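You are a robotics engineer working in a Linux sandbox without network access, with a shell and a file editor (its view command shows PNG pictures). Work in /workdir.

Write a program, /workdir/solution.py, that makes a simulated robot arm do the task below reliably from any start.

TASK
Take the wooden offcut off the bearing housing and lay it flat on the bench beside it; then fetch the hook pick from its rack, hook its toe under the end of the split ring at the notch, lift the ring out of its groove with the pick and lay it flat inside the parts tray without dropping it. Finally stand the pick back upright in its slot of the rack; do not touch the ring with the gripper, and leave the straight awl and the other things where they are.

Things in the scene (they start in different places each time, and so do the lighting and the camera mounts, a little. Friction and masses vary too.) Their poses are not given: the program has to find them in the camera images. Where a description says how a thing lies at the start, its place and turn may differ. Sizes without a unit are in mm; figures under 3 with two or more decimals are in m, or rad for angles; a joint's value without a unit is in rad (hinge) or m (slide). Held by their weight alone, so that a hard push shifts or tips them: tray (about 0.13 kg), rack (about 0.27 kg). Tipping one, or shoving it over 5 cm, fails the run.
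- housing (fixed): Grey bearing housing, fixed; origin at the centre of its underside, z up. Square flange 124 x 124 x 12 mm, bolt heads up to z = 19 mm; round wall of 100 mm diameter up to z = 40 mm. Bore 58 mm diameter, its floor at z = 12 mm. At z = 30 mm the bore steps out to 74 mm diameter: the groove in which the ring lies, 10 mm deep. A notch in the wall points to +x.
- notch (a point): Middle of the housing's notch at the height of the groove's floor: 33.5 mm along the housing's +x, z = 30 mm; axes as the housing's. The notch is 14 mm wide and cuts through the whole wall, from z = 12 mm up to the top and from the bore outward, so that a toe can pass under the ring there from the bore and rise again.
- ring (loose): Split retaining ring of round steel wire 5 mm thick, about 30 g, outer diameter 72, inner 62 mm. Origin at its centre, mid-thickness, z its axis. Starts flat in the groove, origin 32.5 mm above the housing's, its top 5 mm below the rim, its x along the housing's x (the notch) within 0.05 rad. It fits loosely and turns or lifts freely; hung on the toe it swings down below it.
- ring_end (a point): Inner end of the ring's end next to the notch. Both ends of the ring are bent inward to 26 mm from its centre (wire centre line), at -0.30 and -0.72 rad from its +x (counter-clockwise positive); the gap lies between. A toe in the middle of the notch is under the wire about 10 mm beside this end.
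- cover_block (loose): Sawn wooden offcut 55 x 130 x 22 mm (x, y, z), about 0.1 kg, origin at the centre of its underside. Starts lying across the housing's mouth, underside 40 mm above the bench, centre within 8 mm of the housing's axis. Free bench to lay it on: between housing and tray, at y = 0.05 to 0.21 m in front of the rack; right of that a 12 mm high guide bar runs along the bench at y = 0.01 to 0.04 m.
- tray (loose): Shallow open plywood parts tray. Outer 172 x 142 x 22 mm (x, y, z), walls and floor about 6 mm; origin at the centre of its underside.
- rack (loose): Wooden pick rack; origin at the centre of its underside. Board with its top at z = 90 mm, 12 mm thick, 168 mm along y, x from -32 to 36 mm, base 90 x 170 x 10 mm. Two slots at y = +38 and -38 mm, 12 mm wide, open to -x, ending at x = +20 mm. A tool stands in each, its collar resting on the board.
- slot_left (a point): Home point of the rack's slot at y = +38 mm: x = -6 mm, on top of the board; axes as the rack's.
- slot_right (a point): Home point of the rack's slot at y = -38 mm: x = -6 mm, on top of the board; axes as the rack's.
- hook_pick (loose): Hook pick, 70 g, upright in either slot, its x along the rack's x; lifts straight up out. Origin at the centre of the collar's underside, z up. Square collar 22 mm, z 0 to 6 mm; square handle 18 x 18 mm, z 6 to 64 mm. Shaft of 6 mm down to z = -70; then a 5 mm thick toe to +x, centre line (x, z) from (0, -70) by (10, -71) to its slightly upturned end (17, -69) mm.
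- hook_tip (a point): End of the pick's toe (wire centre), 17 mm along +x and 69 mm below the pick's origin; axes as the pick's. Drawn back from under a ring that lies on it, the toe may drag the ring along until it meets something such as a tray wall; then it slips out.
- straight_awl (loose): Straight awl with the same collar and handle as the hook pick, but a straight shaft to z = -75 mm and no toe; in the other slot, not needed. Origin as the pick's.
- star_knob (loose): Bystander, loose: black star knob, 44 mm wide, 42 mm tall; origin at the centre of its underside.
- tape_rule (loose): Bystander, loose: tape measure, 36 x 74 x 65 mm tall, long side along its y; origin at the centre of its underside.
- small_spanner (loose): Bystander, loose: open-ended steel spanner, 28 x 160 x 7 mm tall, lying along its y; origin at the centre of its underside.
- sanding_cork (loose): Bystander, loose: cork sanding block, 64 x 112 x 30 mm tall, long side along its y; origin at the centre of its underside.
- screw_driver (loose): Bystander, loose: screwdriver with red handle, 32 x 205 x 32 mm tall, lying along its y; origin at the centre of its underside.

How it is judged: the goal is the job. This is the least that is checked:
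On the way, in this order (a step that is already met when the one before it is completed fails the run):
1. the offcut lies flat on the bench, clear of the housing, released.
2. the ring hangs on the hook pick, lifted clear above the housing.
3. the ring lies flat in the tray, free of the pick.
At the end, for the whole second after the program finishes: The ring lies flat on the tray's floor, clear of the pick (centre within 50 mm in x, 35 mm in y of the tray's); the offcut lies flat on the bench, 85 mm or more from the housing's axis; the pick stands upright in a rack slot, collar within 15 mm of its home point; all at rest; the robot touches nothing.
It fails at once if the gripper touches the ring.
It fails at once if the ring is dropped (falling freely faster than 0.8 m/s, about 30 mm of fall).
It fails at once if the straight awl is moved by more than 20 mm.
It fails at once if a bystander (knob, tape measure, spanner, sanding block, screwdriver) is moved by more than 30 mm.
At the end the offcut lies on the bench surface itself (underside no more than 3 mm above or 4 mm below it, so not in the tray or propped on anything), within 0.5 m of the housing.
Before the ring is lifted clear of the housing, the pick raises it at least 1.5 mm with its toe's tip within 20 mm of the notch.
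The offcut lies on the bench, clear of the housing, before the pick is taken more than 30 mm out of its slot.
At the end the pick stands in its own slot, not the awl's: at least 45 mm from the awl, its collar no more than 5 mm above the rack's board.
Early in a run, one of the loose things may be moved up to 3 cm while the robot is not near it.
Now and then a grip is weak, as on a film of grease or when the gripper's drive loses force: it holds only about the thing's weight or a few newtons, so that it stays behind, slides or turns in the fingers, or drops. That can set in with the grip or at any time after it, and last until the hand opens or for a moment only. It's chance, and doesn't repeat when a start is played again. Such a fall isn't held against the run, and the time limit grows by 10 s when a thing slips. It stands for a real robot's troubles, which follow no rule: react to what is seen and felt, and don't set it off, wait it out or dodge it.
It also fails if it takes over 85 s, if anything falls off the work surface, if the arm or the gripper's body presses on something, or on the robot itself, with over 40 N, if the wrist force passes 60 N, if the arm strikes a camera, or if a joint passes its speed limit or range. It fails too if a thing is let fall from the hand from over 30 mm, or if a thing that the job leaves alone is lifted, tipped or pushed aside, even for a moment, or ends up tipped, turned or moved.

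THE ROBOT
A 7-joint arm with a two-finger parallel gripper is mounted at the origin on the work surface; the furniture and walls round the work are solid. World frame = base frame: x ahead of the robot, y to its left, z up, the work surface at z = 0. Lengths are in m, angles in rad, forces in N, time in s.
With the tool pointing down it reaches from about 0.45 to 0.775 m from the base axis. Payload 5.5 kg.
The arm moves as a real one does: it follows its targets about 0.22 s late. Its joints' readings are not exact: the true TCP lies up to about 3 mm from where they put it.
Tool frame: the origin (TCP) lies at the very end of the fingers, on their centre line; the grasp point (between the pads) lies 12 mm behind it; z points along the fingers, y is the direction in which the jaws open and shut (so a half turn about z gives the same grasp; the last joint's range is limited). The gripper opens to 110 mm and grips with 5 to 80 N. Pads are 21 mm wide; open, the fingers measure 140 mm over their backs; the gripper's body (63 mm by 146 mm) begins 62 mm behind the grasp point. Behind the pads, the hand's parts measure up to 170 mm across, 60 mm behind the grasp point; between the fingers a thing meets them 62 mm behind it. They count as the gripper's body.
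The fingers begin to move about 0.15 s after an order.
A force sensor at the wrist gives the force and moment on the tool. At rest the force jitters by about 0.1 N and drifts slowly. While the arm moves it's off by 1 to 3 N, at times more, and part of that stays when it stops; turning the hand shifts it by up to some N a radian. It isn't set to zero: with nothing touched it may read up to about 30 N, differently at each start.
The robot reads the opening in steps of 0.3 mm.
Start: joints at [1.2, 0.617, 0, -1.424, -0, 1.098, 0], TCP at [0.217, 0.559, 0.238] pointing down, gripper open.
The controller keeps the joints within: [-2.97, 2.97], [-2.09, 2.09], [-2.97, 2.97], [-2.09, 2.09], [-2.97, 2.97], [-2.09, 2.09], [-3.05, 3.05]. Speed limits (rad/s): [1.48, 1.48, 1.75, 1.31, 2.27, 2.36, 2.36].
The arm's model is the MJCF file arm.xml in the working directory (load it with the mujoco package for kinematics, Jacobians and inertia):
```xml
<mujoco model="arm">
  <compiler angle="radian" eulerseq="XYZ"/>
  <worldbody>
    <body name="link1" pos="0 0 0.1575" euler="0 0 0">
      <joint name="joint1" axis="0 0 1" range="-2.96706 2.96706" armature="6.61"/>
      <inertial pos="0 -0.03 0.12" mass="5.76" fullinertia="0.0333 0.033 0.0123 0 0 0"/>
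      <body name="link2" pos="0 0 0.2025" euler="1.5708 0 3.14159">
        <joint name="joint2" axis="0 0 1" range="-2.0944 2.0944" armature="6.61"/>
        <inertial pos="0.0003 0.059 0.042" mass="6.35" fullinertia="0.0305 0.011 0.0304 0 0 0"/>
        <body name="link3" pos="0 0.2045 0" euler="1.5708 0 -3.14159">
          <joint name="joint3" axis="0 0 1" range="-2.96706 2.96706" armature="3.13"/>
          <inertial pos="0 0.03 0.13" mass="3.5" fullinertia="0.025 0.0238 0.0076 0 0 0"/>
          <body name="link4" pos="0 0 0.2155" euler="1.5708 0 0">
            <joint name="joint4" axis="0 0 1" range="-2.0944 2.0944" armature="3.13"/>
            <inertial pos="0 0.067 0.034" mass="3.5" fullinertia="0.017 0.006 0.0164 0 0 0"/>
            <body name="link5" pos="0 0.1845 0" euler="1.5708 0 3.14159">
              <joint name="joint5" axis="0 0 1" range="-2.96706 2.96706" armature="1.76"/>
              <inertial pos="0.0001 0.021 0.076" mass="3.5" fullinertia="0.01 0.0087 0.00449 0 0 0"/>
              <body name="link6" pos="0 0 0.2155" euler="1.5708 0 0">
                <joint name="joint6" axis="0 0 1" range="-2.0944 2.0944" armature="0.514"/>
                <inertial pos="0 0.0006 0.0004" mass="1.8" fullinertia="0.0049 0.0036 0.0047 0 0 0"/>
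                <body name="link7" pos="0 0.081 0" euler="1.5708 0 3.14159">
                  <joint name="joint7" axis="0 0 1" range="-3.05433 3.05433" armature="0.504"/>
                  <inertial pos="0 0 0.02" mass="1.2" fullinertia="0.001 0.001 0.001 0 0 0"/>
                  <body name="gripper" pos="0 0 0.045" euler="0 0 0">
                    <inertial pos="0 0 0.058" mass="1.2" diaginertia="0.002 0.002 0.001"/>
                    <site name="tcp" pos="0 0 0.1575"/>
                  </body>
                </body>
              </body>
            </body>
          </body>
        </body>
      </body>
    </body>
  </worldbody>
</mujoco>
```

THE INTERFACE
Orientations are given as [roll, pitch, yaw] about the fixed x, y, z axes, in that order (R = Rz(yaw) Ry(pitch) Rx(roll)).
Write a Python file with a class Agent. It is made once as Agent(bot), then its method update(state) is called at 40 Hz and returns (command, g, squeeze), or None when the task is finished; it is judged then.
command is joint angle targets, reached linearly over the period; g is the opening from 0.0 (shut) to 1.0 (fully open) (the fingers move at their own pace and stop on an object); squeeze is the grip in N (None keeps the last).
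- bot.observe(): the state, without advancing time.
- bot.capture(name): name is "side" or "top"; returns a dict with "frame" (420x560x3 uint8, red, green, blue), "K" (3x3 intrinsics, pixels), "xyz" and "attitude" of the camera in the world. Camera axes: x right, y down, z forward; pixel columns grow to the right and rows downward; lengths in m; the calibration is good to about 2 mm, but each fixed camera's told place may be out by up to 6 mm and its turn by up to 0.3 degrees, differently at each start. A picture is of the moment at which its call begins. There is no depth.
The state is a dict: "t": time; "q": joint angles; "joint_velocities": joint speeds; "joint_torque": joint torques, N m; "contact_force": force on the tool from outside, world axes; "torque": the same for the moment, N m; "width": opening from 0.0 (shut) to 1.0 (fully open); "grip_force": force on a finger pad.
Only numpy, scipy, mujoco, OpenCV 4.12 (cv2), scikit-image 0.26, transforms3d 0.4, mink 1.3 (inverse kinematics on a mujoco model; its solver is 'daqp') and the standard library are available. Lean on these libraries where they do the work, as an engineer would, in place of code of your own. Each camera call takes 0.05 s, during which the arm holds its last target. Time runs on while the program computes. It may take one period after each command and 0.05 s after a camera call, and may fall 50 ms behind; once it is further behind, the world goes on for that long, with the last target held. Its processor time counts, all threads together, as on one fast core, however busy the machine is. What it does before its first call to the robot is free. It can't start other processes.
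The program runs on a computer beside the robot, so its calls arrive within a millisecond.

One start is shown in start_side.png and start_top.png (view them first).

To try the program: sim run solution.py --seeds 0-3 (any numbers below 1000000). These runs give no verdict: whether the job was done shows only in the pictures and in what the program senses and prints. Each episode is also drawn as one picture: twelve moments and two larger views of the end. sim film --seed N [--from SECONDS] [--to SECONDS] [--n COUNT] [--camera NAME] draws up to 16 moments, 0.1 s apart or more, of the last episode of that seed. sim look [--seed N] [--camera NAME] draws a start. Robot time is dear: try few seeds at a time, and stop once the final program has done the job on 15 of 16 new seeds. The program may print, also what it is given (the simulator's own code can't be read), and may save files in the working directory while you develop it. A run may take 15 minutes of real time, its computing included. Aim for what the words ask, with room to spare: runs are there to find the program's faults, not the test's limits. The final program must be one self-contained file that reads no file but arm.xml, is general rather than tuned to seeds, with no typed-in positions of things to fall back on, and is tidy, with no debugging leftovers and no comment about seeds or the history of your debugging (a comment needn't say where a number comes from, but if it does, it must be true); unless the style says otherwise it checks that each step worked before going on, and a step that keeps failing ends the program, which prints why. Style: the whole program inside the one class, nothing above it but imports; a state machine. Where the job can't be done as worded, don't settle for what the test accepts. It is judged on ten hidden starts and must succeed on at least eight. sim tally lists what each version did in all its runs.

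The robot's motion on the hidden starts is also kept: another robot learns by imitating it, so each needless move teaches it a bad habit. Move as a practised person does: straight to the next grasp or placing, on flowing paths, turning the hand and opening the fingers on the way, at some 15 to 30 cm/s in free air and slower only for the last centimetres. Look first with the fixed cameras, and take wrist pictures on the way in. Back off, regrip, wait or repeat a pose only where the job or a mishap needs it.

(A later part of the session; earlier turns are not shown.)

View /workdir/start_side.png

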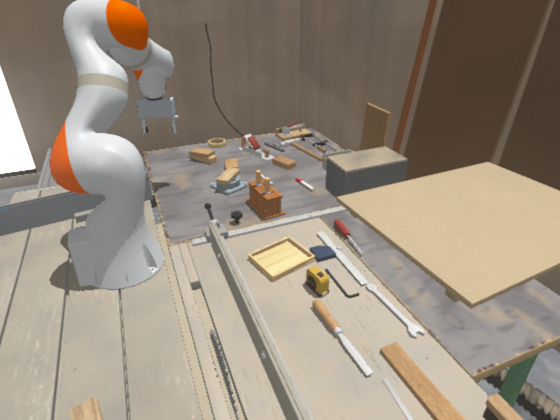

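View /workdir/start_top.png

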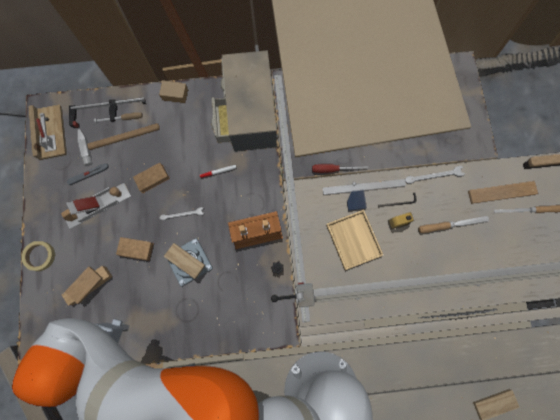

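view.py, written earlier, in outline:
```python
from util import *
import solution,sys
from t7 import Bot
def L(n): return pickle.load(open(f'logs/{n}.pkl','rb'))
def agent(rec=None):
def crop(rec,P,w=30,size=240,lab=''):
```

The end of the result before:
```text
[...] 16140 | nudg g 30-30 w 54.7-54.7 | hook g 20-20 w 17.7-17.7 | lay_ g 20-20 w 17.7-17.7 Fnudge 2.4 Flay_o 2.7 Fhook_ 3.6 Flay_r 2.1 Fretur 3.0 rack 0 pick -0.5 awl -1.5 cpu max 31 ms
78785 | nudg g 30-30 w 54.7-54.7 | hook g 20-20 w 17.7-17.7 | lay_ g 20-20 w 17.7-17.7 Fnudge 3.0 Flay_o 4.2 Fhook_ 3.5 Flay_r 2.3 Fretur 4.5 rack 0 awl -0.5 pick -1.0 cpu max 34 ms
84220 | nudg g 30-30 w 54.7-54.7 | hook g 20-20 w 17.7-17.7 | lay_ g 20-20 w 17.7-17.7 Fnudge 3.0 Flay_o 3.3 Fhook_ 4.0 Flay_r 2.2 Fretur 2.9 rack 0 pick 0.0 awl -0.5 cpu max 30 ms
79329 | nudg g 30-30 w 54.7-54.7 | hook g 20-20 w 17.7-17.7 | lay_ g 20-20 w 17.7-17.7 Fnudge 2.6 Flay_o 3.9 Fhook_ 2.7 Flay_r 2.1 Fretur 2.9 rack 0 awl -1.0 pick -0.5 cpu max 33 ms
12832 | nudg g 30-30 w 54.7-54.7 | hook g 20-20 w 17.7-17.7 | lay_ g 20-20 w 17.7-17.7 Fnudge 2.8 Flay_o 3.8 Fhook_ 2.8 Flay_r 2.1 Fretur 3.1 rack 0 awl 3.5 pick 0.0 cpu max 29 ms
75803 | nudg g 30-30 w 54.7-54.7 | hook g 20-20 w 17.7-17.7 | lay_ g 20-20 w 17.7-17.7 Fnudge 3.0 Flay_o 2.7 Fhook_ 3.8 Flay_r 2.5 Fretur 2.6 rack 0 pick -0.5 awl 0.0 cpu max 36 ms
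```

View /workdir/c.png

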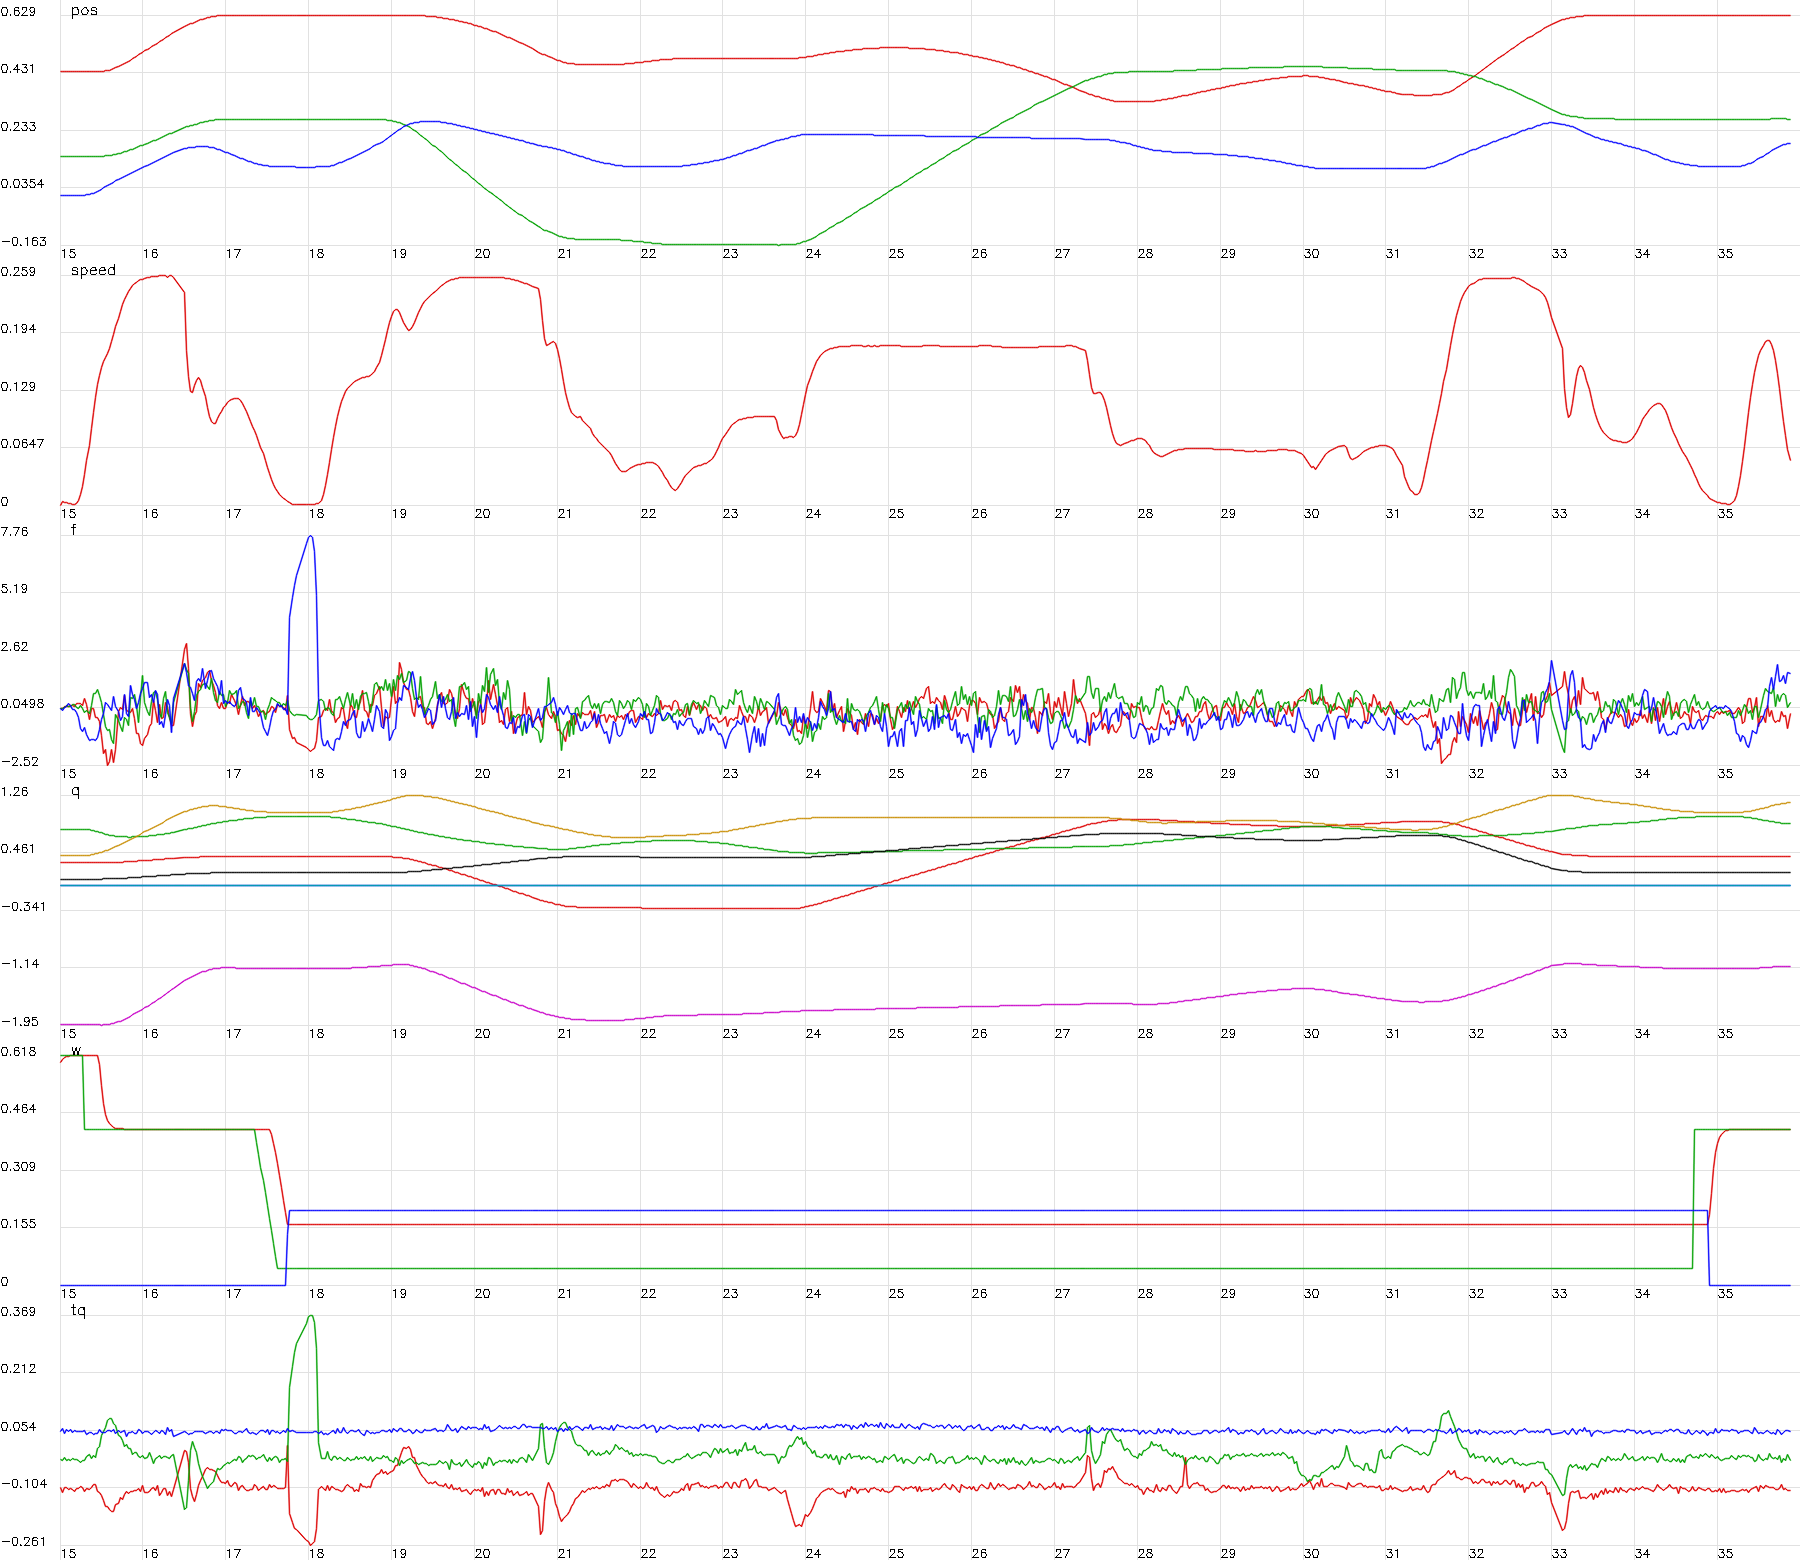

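```bash
cd /workdir; cat > t10.py <<'E'
from view import *
forces('83830',t0=3,t1=14)
R=[]
log,shots,x,slot=L('83830')
for rec in shots:
    if 5<rec[2]['t']<13.5:
        a=agent(rec);R.append(crop(rec,a.kinematics(rec[2]['q'])[0][:3,3],34,320))
while len(R)%6:R.append(R[0]*0)
log,shots,x,slot=L('12832');S=[r for r in shots if r[0]=='side'];T=[r for r in shots if r[0]=='top']
for rec in(S[0],S[5],S[6],S[-1],T[0]):R.append(crop(rec,agent(rec).home(0)[:3,3],22,320))
save('a.png',grid(R,6))
E
python t10.py
```

View /workdir/c.png

View /workdir/a.png

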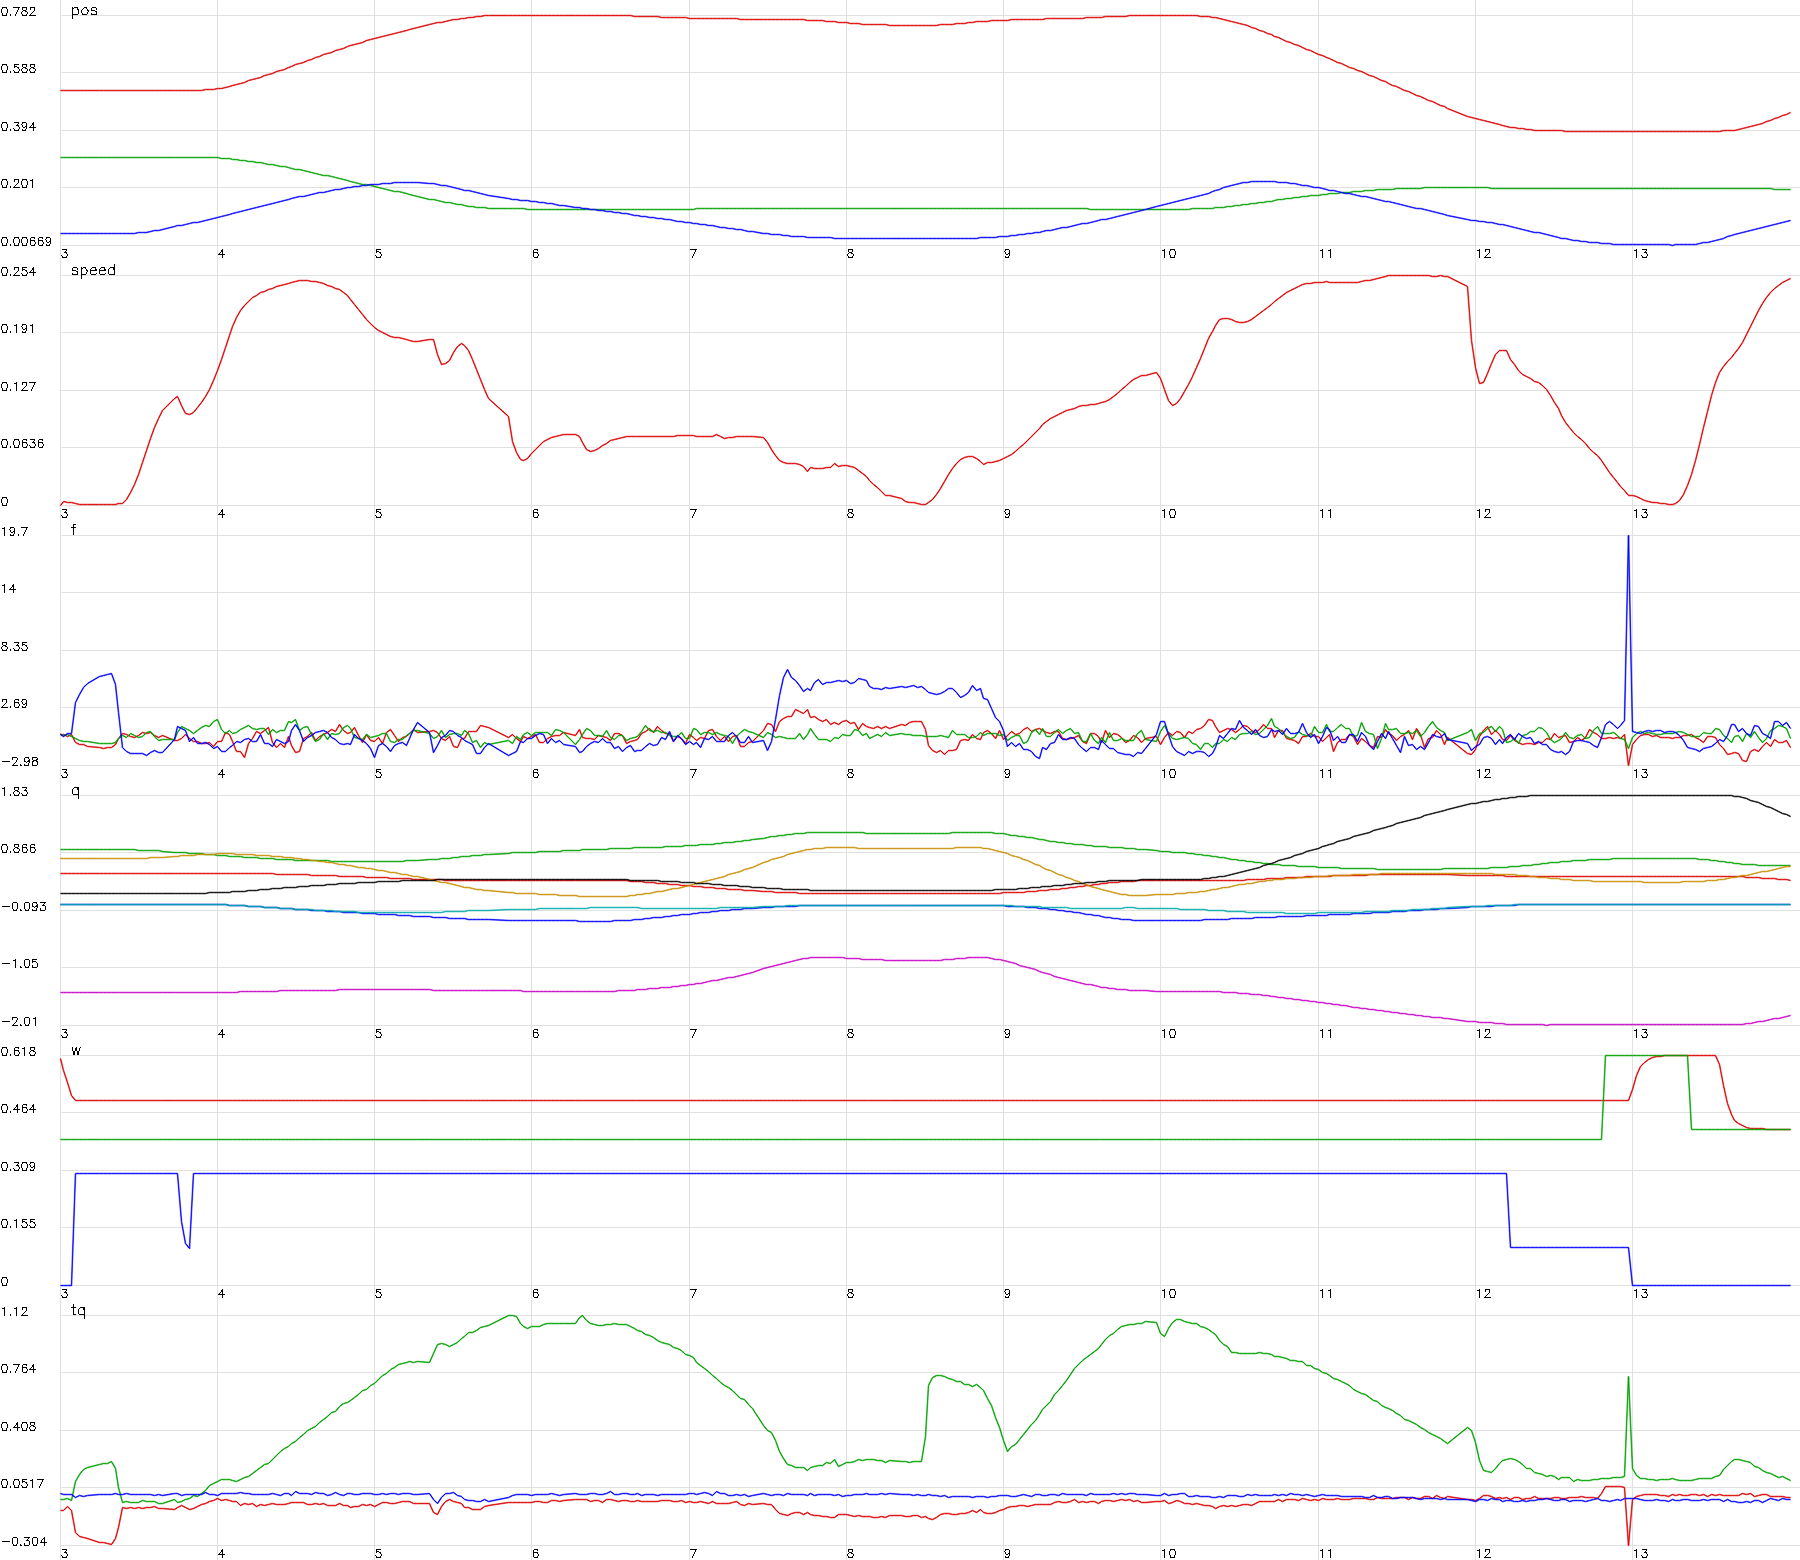

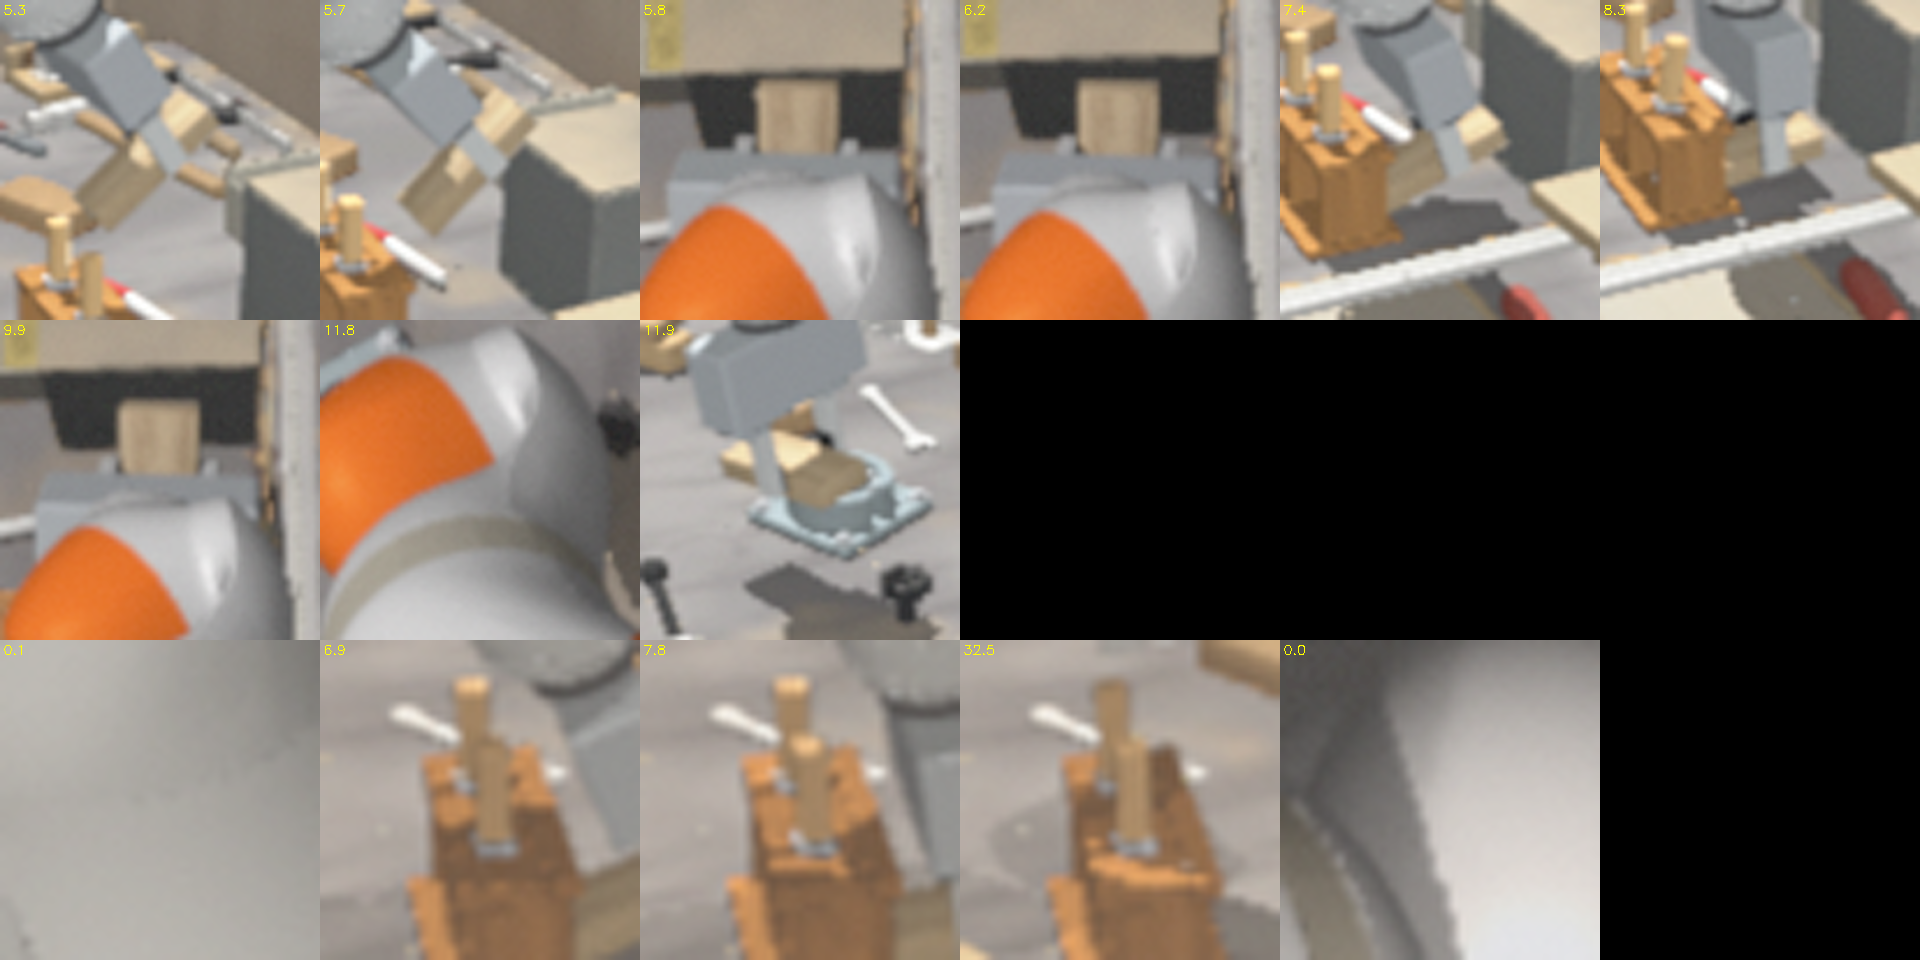

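```bash
cd /workdir; cat > t11.py <<'E'
from view import *
import glob
tilts=np.arange(-.06,.21,.01)
def curve(a,b,c,mode):
    T=a.home(a.RIGHT);M=np.array([a.frame((.011,0,0),(0,t,0))@a.frame((-.011,0,0)) for t in tilts])
    mask=a.cover(dict(c,robot=[]),a.handles()[1:])
    pts,nr=a.outline(b,T,[a.HANDLE],mask if mode!=3 else None)
    k=np.array([-1.,0,1]) if mode==0 else np.arange(-2,2.1,.5)
    ac=k[:,None]*nr[:,None]
    was=a.sample(b['warmth'],a.project(b,a.apply(T,pts))[:,None]+ac)
    now=np.array([a.sample(c['warmth'],a.project(c,a.apply(T@m,pts))[:,None]+ac) for m in M])
    if mode==0: return np.minimum(((now-was)**2).mean(2),.04).mean(1)
    g0,g1=was[:,2:]-was[:,:-2],now[...,2:]-now[...,:-2]
    w=np.exp(-.5*(k[1:-1]/1.)**2)
    if mode==1: return np.minimum(((g1-g0)**2*w).sum(2)/w.sum(),.02).mean(1)
    return 1-((g0*g1*w).sum(2)/np.sqrt(((g0*g0*w).sum(1)+.02)*((g1*g1*w).sum(2)+.02))).mean(1)
for f in sorted(glob.glob('logs/*')):
    n=f[5:-4];log,shots,x,slot=L(n)
    S=[r for r in shots if r[0]=='side'];N=[r for r in S if r[5]=='nudge_toe']
    a=agent(N[-1]);V=lambda r:a.make_view(*r[:3])
    after=V(N[-1]);others=[r for r in S if r[5] in('survey','grasp_offcut','lay_offcut','nudge_toe') and r is not N[-1]]
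    print(n,'R' if slot<0 else 'L','yaw %.2f'%a.x[a.at['rack']][2])
    for mode in range(4):
        out=[]
        for r in others:
            c=curve(a,V(r),after,mode);out.append('%5.2f'%tilts[c.argmin()])
        c=curve(a,V(N[-2]),after,mode)
        print('   ',mode,*out,'| cost0 %.4f best>.07 %.4f'%(c[5:8].min(),c[13:].min()))
E
python t11.py
```

```text
12832 L yaw -0.21
    0  0.00  0.00  0.00 -0.03  0.00  0.00  0.00 | cost0 0.0061 best>.07 0.0124
    1  0.00  0.00  0.00  0.00  0.00  0.01  0.00 | cost0 0.0029 best>.07 0.0055
    2  0.00  0.00  0.00  0.00  0.00  0.00  0.00 | cost0 0.3324 best>.07 0.4304
    3  0.00  0.00  0.00  0.00  0.00  0.00  0.00 | cost0 0.3873 best>.07 0.4976
16140 R yaw 0.26
    0  0.11  0.11  0.11  0.12  0.12  0.12  0.11 | cost0 0.0176 best>.07 0.0057
    1  0.12  0.12  0.12  0.12  0.14  0.13  0.12 | cost0 0.0099 best>.07 0.0039
    2  0.09  0.09  0.09  0.12  0.11  0.11  0.09 | cost0 0.3914 best>.07 0.2727
    3  0.09  0.09  0.09  0.12  0.11  0.11  0.09 | cost0 0.3914 best>.07 0.2727
44864 L yaw 0.19
    0 -0.02  0.20  0.20 -0.02 -0.01 -0.01 -0.02 | cost0 0.0028 best>.07 0.0122
    1  0.00  0.20  0.20  0.00  0.01  0.01  0.00 | cost0 0.0011 best>.07 0.0048
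    2  0.00  0.00  0.19  0.00  0.01  0.00  0.00 | cost0 0.1699 best>.07 0.2484
    3  0.00  0.00  0.19  0.00  0.01  0.00  0.00 | cost0 0.1699 best>.07 0.2484
73567 R yaw -0.08
    0  0.10  0.13 -0.06  0.10  0.08  0.08  0.10 | cost0 0.0134 best>.07 0.0110
    1  0.10  0.08 -0.06  0.11  0.10  0.11  0.10 | cost0 0.0080 best>.07 0.0064
    2  0.06  0.06 -0.06  0.07  0.08  0.08  0.06 | cost0 0.3768 best>.07 0.3111
    3  0.06  0.00 -0.03  0.04  0.06  0.06  0.06 | cost0 0.4091 best>.07 0.3599
75803 R yaw -0.05
    0  0.10  0.20  0.20  0.12  0.09  0.09  0.11 | cost0 0.0104 best>.07 0.0068
    1  0.09 -0.06 -0.06  0.11  0.07  0.07  0.09 | cost0 0.0061 best>.07 0.0052
    2  0.06 -0.06 -0.06  0.07  0.07  0.07  0.06 | cost0 0.3291 best>.07 0.2838
    3  0.07 -0.06  0.20  0.07  0.07  0.07  0.06 | cost0 0.3650 best>.07 0.3119
78785 L yaw 0.39
    0 -0.02  0.08  0.20 -0.01  0.01  0.01 -0.02 | cost0 0.0010 best>.07 0.0084
    1  0.00  0.20  0.20  0.01  0.02  0.01  0.00 | cost0 0.0010 best>.07 0.0049
    2  0.00  0.01  0.20  0.00  0.02  0.01  0.00 | cost0 0.1518 best>.07 0.2109
    3  0.00  0.01  0.20  0.00  0.02  0.01  0.00 | cost0 0.1518 best>.07 0.2109
79329 L yaw 0.23
    0 -0.01  0.20  0.20 -0.01  0.01  0.01 -0.01 | cost0 0.0089 best>.07 0.0122
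    1 -0.01  0.20  0.20  0.00  0.01  0.01 -0.02 | cost0 0.0048 best>.07 0.0064
    2  0.01  0.07 -0.06  0.01  0.03  0.01  0.01 | cost0 0.3878 best>.07 0.4297
    3  0.01  0.07 -0.06  0.01  0.03  0.01  0.01 | cost0 0.3878 best>.07 0.4297
83830 R yaw -0.05
    0  0.12  0.12  0.12  0.13  0.12  0.12  0.12 | cost0 0.0149 best>.07 0.0058
    1  0.13  0.13  0.13  0.13  0.13  0.13  0.13 | cost0 0.0097 best>.07 0.0040
    2  0.10  0.10  0.10  0.10  0.10  0.10  0.10 | cost0 0.3299 best>.07 0.2338
    3  0.07  0.07  0.08  0.07  0.07  0.08  0.08 | cost0 0.3493 best>.07 0.2878
84220 R yaw -0.30
    0  0.10  0.10  0.10  0.11  0.11  0.11  0.10 | cost0 0.0123 best>.07 0.0028
    1  0.10  0.10  0.10  0.11  0.11  0.11  0.10 | cost0 0.0072 best>.07 0.0020
    2  0.12  0.12  0.12  0.11  0.12  0.12  0.12 | cost0 0.3912 best>.07 0.2272
    3  0.10  0.12  0.10  0.11  0.12  0.12  0.12 | cost0 0.4799 best>.07 0.3958
93721 L yaw 0.19
    0 -0.01 -0.02 -0.01  0.00  0.00  0.00  0.15 | cost0 0.0027 best>.07 0.0124
    1  0.00  0.00  0.00  0.01  0.01  0.01  0.20 | cost0 0.0019 best>.07 0.0075
    2  0.00  0.02  0.00  0.00  0.01  0.01 -0.06 | cost0 0.1765 best>.07 0.2809
    3  0.00  0.02  0.00  0.00  0.01  0.01 -0.06 | cost0 0.1765 best>.07 0.2809
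```

```bash
cd /workdir; cat > t12.py <<'E'
from view import *
import glob
def votes(a,v,hid):
    H=a.place_of('housing');out=[]
    mask=a.cover(v,hid)
    eye=a.apply(np.linalg.inv(H),v['xyz']);eye/=np.linalg.norm(eye)
    lat=np.arange(-.016,.0161,.002)
    for rz in([(.040,.04),(.043,.04),(.046,.04)],[(.05,.022),(.05,.028),(.05,.034)],[(.037,.037),(.0335,.03),(.029,.026)]):
        r,z=np.array(rz).T[...,None,None]
        ang=np.arange(4)[:,None]*np.pi/2+lat/r
        px=a.project(v,a.apply(H,a.circle(r,z,ang)))
        seen=~a.sample(mask,px).any((0,2))
        Lt=a.sample(v['light'],px).mean(0);l,rr,c=Lt[:,:3].mean(1),Lt[:,-3:].mean(1),Lt[:,5:12]
        dip=np.minimum(l,rr)-c.min(1);up=c.max(1)-np.maximum(l,rr)
        out.append(' '.join('%5.2f/%5.2f'%(d,u) if s else '     -     ' for d,u,s in zip(dip,up,seen)))
    return ' | '.join(out)
R=[]
for f in sorted(glob.glob('logs/*')):
    n=f[5:-4];log,shots,x,slot=L(n);print(n)
    for r in [r for r in shots if r[5] in('grasp_pick',)][-2:]+[r for r in shots if r[5]=='nudge_toe' and r[0]=='side'][-1:]:
        a=agent(r);a.x[a.at['housing'][2]]=x[a.at['housing'][2]];v=a.make_view(*r[:3])
        print('  ',r[0][0],votes(a,v,a.hiders(v,'housing')))
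        R.append(crop(r,a.place_of('housing')[:3,3]+[0,0,.03],22,220,n))
save('a.png',grid(R,9))
print('slip')
for f in sorted(glob.glob('logs/*')):
    n=f[5:-4];log,shots,x,slot=L(n)
    N=[r for r in shots if r[5]=='nudge_toe'];a=agent(N[1]);i=a.at['held'][1:4];a.cov[i,i]+=np.square([.004,.003,.1])
    s=n
    for r in N[:4]:
        v=a.make_view(*r[:3]);ok=a.fit(v,'held');s+=' | %s %.2f %s'%(r[0][0],ok,(a.x[i]*1e3).round(1))
    print(s)
E
python t12.py
```

View /workdir/a.png

```text
12832
   t  0.15/-0.01 -0.01/ 0.00 -0.01/-0.00      -      |  0.02/-0.01  0.00/-0.01      -           -      |  0.09/ 0.11  0.01/-0.09 -0.02/-0.03      -     
   s  0.07/ 0.01 -0.02/-0.03  0.07/-0.03 -0.03/ 0.03 |  0.08/ 0.02 -0.04/ 0.05 -0.04/-0.00  0.09/-0.03 |  0.05/ 0.03  0.06/-0.12  0.01/-0.11 -0.04/-0.05
   s  0.07/ 0.01 -0.02/-0.03  0.07/-0.03 -0.02/ 0.03 |  0.08/ 0.03 -0.05/ 0.05 -0.04/-0.01  0.10/-0.04 |  0.06/ 0.04  0.06/-0.11  0.01/-0.12 -0.03/-0.04
16140
   t  0.62/-0.05 -0.02/ 0.02  0.06/ 0.00 -0.02/ 0.02 | -0.09/ 0.48 -0.03/ 0.01  0.03/-0.01  0.18/ 0.02 |  0.10/ 0.01 -0.03/-0.02  0.03/-0.06 -0.01/ 0.04
   s  0.30/-0.11 -0.01/-0.02 -0.00/ 0.05 -0.04/ 0.02 |  0.00/ 0.01 -0.00/ 0.03  0.01/-0.14  0.04/-0.02 |  0.08/ 0.02 -0.04/-0.10  0.01/ 0.04  0.01/-0.05
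   s  0.29/-0.12 -0.00/-0.01 -0.00/ 0.05 -0.04/ 0.01 | -0.01/ 0.00  0.00/ 0.03  0.02/-0.14  0.04/-0.02 |  0.08/ 0.02 -0.04/-0.11  0.01/ 0.05  0.01/-0.05
44864
   t  0.21/-0.03  0.00/-0.01  0.01/-0.02 -0.01/ 0.01 |  0.03/-0.02  0.03/-0.04 -0.02/-0.01 -0.03/ 0.03 |  0.05/ 0.00 -0.01/-0.06 -0.05/ 0.02 -0.02/-0.03
   s  0.27/-0.13 -0.01/ 0.01  0.03/-0.02 -0.02/ 0.01 | -0.18/ 0.11  0.02/ 0.01 -0.11/-0.08 -0.00/-0.00 | -0.01/-0.05  0.04/-0.02 -0.07/ 0.04  0.00/ 0.01
   s  0.27/-0.14 -0.21/ 0.03 -0.11/-0.02 -0.02/ 0.01 | -0.18/ 0.11 -0.23/ 0.01 -0.01/-0.10  0.00/ 0.00 | -0.00/-0.05 -0.02/-0.01 -0.07/ 0.04  0.01/ 0.01
73567
   t  0.58/-0.10 -0.00/ 0.00  0.01/-0.01  0.00/ 0.00 | -0.03/ 0.20  0.02/ 0.01  0.01/ 0.01  0.00/ 0.02 |  0.13/-0.09 -0.02/ 0.02 -0.07/-0.05  0.01/-0.09
   s -0.09/ 0.14  0.02/-0.01  0.06/-0.01 -0.01/-0.03 | -0.28/ 0.30 -0.22/-0.04 -0.03/-0.02 -0.11/-0.08 | -0.17/ 0.24 -0.02/-0.05  0.06/-0.01 -0.08/-0.01
   s -0.09/ 0.14  0.01/-0.01  0.06/-0.01 -0.01/-0.03 | -0.27/ 0.31 -0.21/-0.04 -0.03/-0.02 -0.12/-0.07 | -0.16/ 0.25 -0.01/-0.05  0.06/-0.02 -0.08/-0.01
75803
   t  0.55/-0.07  0.00/ 0.01  0.01/-0.01  0.00/-0.01 | -0.06/ 0.06  0.06/-0.03 -0.07/-0.03  0.01/-0.01 |  0.11/-0.03 -0.01/-0.00 -0.12/-0.03  0.02/ 0.00
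   s  0.04/ 0.09 -0.01/-0.01  0.03/ 0.03 -0.04/ 0.05 | -0.12/ 0.19 -0.04/ 0.02  0.01/-0.00 -0.04/-0.16 |  0.08/ 0.14 -0.06/-0.09  0.00/-0.01 -0.08/ 0.05
   s  0.04/ 0.08 -0.01/-0.01  0.03/ 0.03 -0.03/ 0.05 | -0.12/ 0.18 -0.04/ 0.01  0.01/ 0.00 -0.03/-0.16 |  0.08/ 0.15 -0.06/-0.09  0.00/-0.01 -0.08/ 0.05
78785
   t  0.16/-0.03  0.00/ 0.00  0.01/ 0.00  0.03/-0.01 |  0.01/-0.01 -0.08/-0.10 -0.05/-0.05  0.02/-0.02 |  0.14/-0.00 -0.05/ 0.06  0.03/-0.01  0.02/-0.11
   s  0.64/-0.22  0.01/ 0.01 -0.00/ 0.01  0.05/ 0.07 | -0.15/ 0.07  0.02/-0.00 -0.16/-0.01 -0.03/ 0.01 | -0.01/-0.01 -0.02/ 0.02  0.01/-0.15  0.01/ 0.05
   s  0.64/-0.21  0.01/ 0.01 -0.00/ 0.01  0.04/ 0.08 | -0.15/ 0.06  0.02/ 0.00 -0.15/-0.01 -0.02/ 0.01 | -0.00/-0.01 -0.02/ 0.02  0.01/-0.15  0.01/ 0.06
79329
   t  0.04/ 0.01 -0.01/ 0.01  0.03/ 0.00 -0.00/ 0.02 |  0.01/-0.01 -0.10/-0.04 -0.05/-0.05 -0.01/ 0.01 | -0.04/ 0.11 -0.04/ 0.03 -0.01/ 0.01 -0.06/-0.08
   s  0.49/-0.17  0.01/ 0.01  0.00/ 0.00 -0.05/ 0.04 |  0.04/-0.12  0.07/-0.02 -0.07/ 0.05 -0.00/ 0.03 | -0.02/-0.02 -0.06/ 0.02  0.00/-0.09 -0.01/ 0.04
   s  0.48/-0.17  0.01/ 0.02  0.00/ 0.01 -0.04/ 0.04 |  0.04/-0.12  0.08/-0.02 -0.06/ 0.05  0.00/ 0.02 | -0.01/-0.02 -0.05/ 0.01 -0.00/-0.10 -0.01/ 0.04
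83830
   t      -       0.01/-0.00  0.00/ 0.01  0.00/-0.00 |      -       0.01/ 0.00 -0.01/ 0.01  0.00/-0.06 |  0.13/-0.01 -0.06/-0.02  0.00/-0.00  0.00/ 0.02
   s  0.17/-0.12 -0.01/-0.01 -0.02/ 0.01  0.03/-0.05 |  0.02/ 0.01 -0.00/-0.04 -0.04/-0.04  0.00/-0.03 |  0.01/ 0.00  0.05/-0.10  0.05/-0.04  0.00/-0.07
   s  0.17/-0.11 -0.01/-0.01 -0.02/ 0.01  0.02/-0.05 |  0.02/ 0.00  0.00/-0.04 -0.04/-0.04 -0.00/-0.03 |  0.01/-0.01  0.06/-0.10  0.05/-0.03  0.00/-0.07
84220
   t      -      -0.01/ 0.02  0.00/ 0.01      -      |      -       0.00/ 0.01 -0.01/-0.03      -      |      -       0.04/ 0.06 -0.01/ 0.01      -     
   s  0.31/-0.18 -0.03/ 0.02  0.00/ 0.01 -0.02/-0.03 | -0.18/ 0.06  0.02/-0.00 -0.12/-0.07 -0.02/ 0.01 | -0.09/ 0.02  0.02/-0.03 -0.07/-0.04 -0.03/-0.03
   s  0.31/-0.18 -0.03/ 0.02  0.00/ 0.01 -0.07/-0.05 | -0.18/ 0.06  0.01/-0.00 -0.13/-0.07 -0.00/ 0.01 | -0.10/ 0.04  0.02/-0.03 -0.07/-0.05 -0.06/-0.07
93721
   t  0.25/ 0.00  0.03/ 0.01 -0.00/ 0.02 -0.03/ 0.01 |  0.03/ 0.01  0.05/-0.03 -0.04/ 0.02 -0.05/ 0.01 |  0.04/ 0.04  0.07/-0.00  0.01/-0.01  0.08/-0.04
   s  0.11/ 0.02 -0.03/-0.01 -0.08/ 0.05  0.12/ 0.02 | -0.29/ 0.03  0.11/-0.08 -0.00/-0.15 -0.00/-0.02 |  0.08/ 0.05  0.01/-0.03 -0.02/ 0.09  0.01/-0.03
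   s  0.11/ 0.02  0.03/-0.00 -0.09/ 0.05  0.11/ 0.02 | -0.30/ 0.04  0.12/-0.08  0.00/-0.15  0.01/-0.01 |  0.08/ 0.04  0.01/-0.03 -0.02/ 0.09  0.01/-0.03
slip
12832 | s 0.79 [ 1.8 -0.8 17.8] | s 1.00 [ 2.3 -0.9  8.7] | t 1.00 [ 2.2 -1.   9.1] | t 1.00 [ 2.1 -1.   9.4]
16140 | s 0.59 [ 2.4 -0.8 53.4] | s 0.78 [ 1.9 -0.4 41.8] | t 0.97 [ 2.2  1.  51.4] | t 1.00 [ 2.2  1.1 53.2]
44864 | s 0.67 [-1.8  0.4 -8.1] | s 0.73 [-1.9  0.5 -9.3] | t 1.00 [ -2.    0.1 -10.7] | t 1.00 [ -2.    0.  -10.6]
73567 | s 0.75 [  0.5   0.7 -15. ] | s 0.78 [  0.5   0.7 -16.4] | t 1.00 [  0.1  -0.9 -17.4] | t 1.00 [  0.1  -1.2 -17.9]
75803 | s 0.98 [2.8 0.7 4.3] | s 0.98 [3.3 0.7 3.7] | t 0.82 [2.9 0.7 5.1] | t 0.79 [2.8 0.9 5.4]
78785 | s 0.00 [ 0.6 -0.3 -0.3] | s 0.00 [ 0.6 -0.3 -0.3] | t 0.89 [ 0.2 -0.2 12.5] | t 0.92 [ 0.3 -0.1 18.1]
79329 | s 0.80 [-1.   1.  12.1] | s 0.83 [-1.2  1.7 15.1] | t 1.00 [-3.7  0.6 17.7] | t 1.00 [-4.   0.6 18.9]
83830 | s 0.88 [ -2.4  -1.8 104.3] | s 1.00 [-1.7 -2.  99.7] | t 0.95 [-0.9 -2.4 94.4] | t 0.64 [-0.7 -2.5 92.7]
84220 | s 0.66 [ -3.2   1.5 -11.5] | s 0.92 [ -2.9   1.3 -19.7] | t 0.76 [ -3.7   0.  -19.7] | t 0.94 [ -3.8  -0.4 -20.2]
93721 | s 1.00 [-1.1  0.2 12. ] | s 1.00 [-1.6  0.2  7.2] | t 1.00 [-1.5 -0.4  6.3] | t 1.00 [-1.5 -0.5  6.5]
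```

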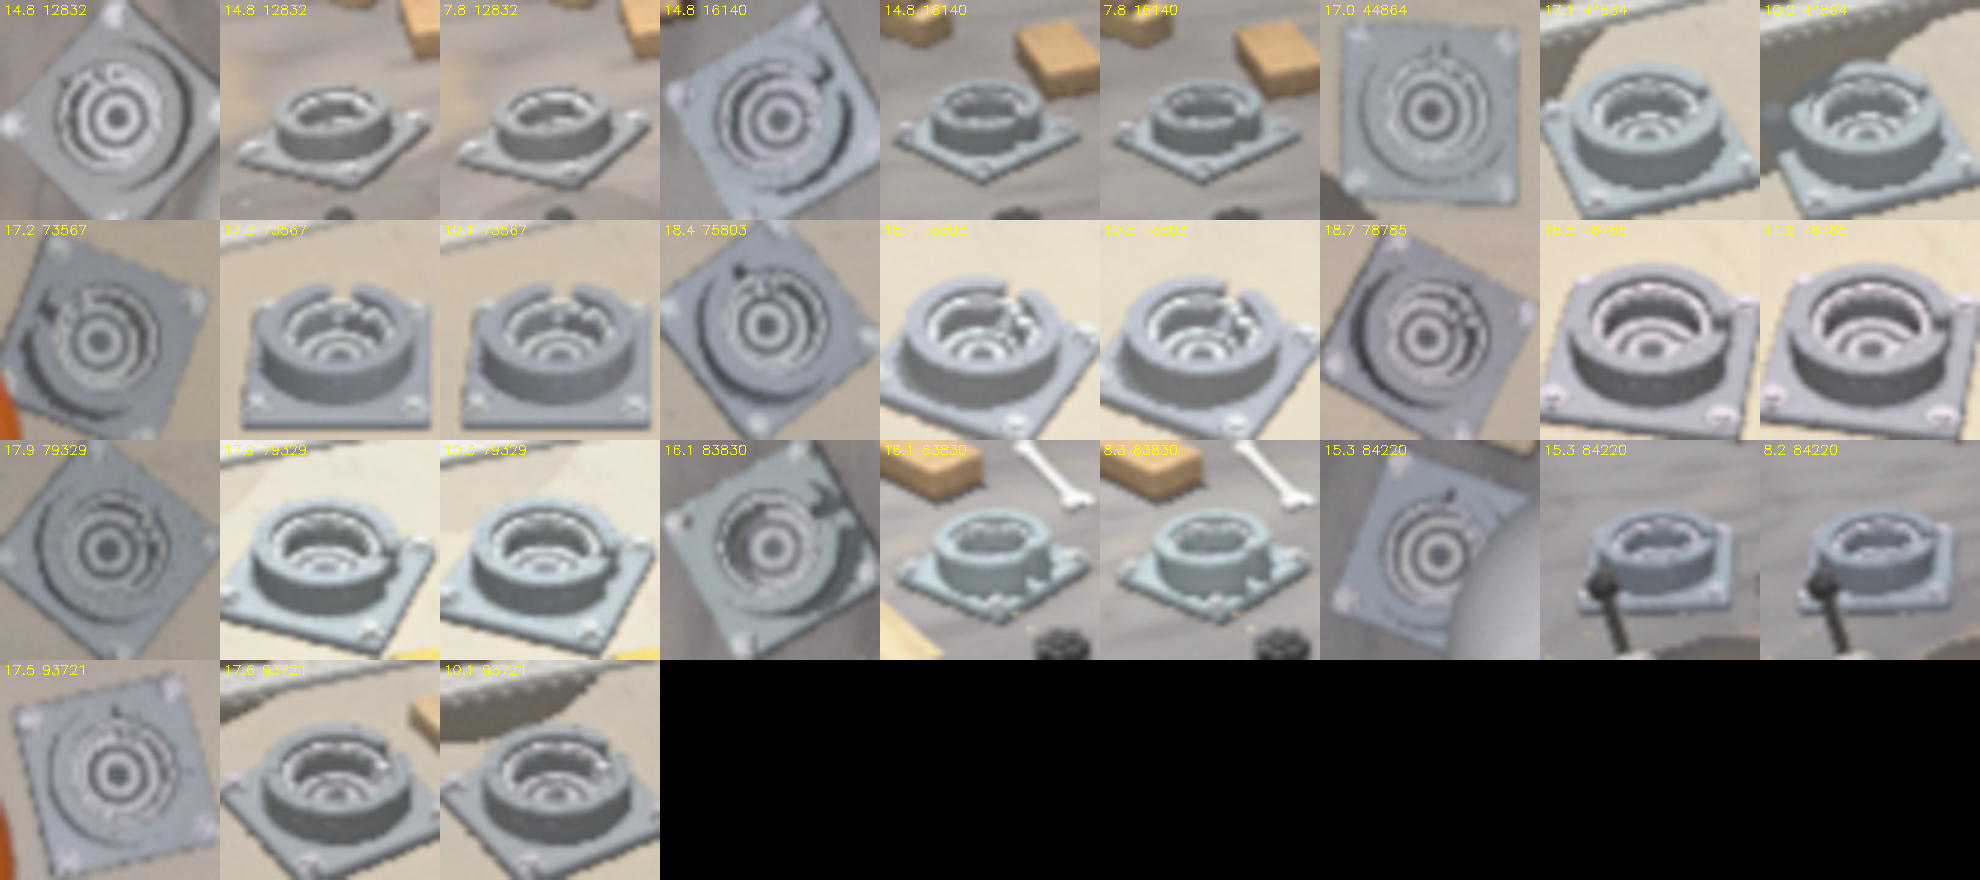

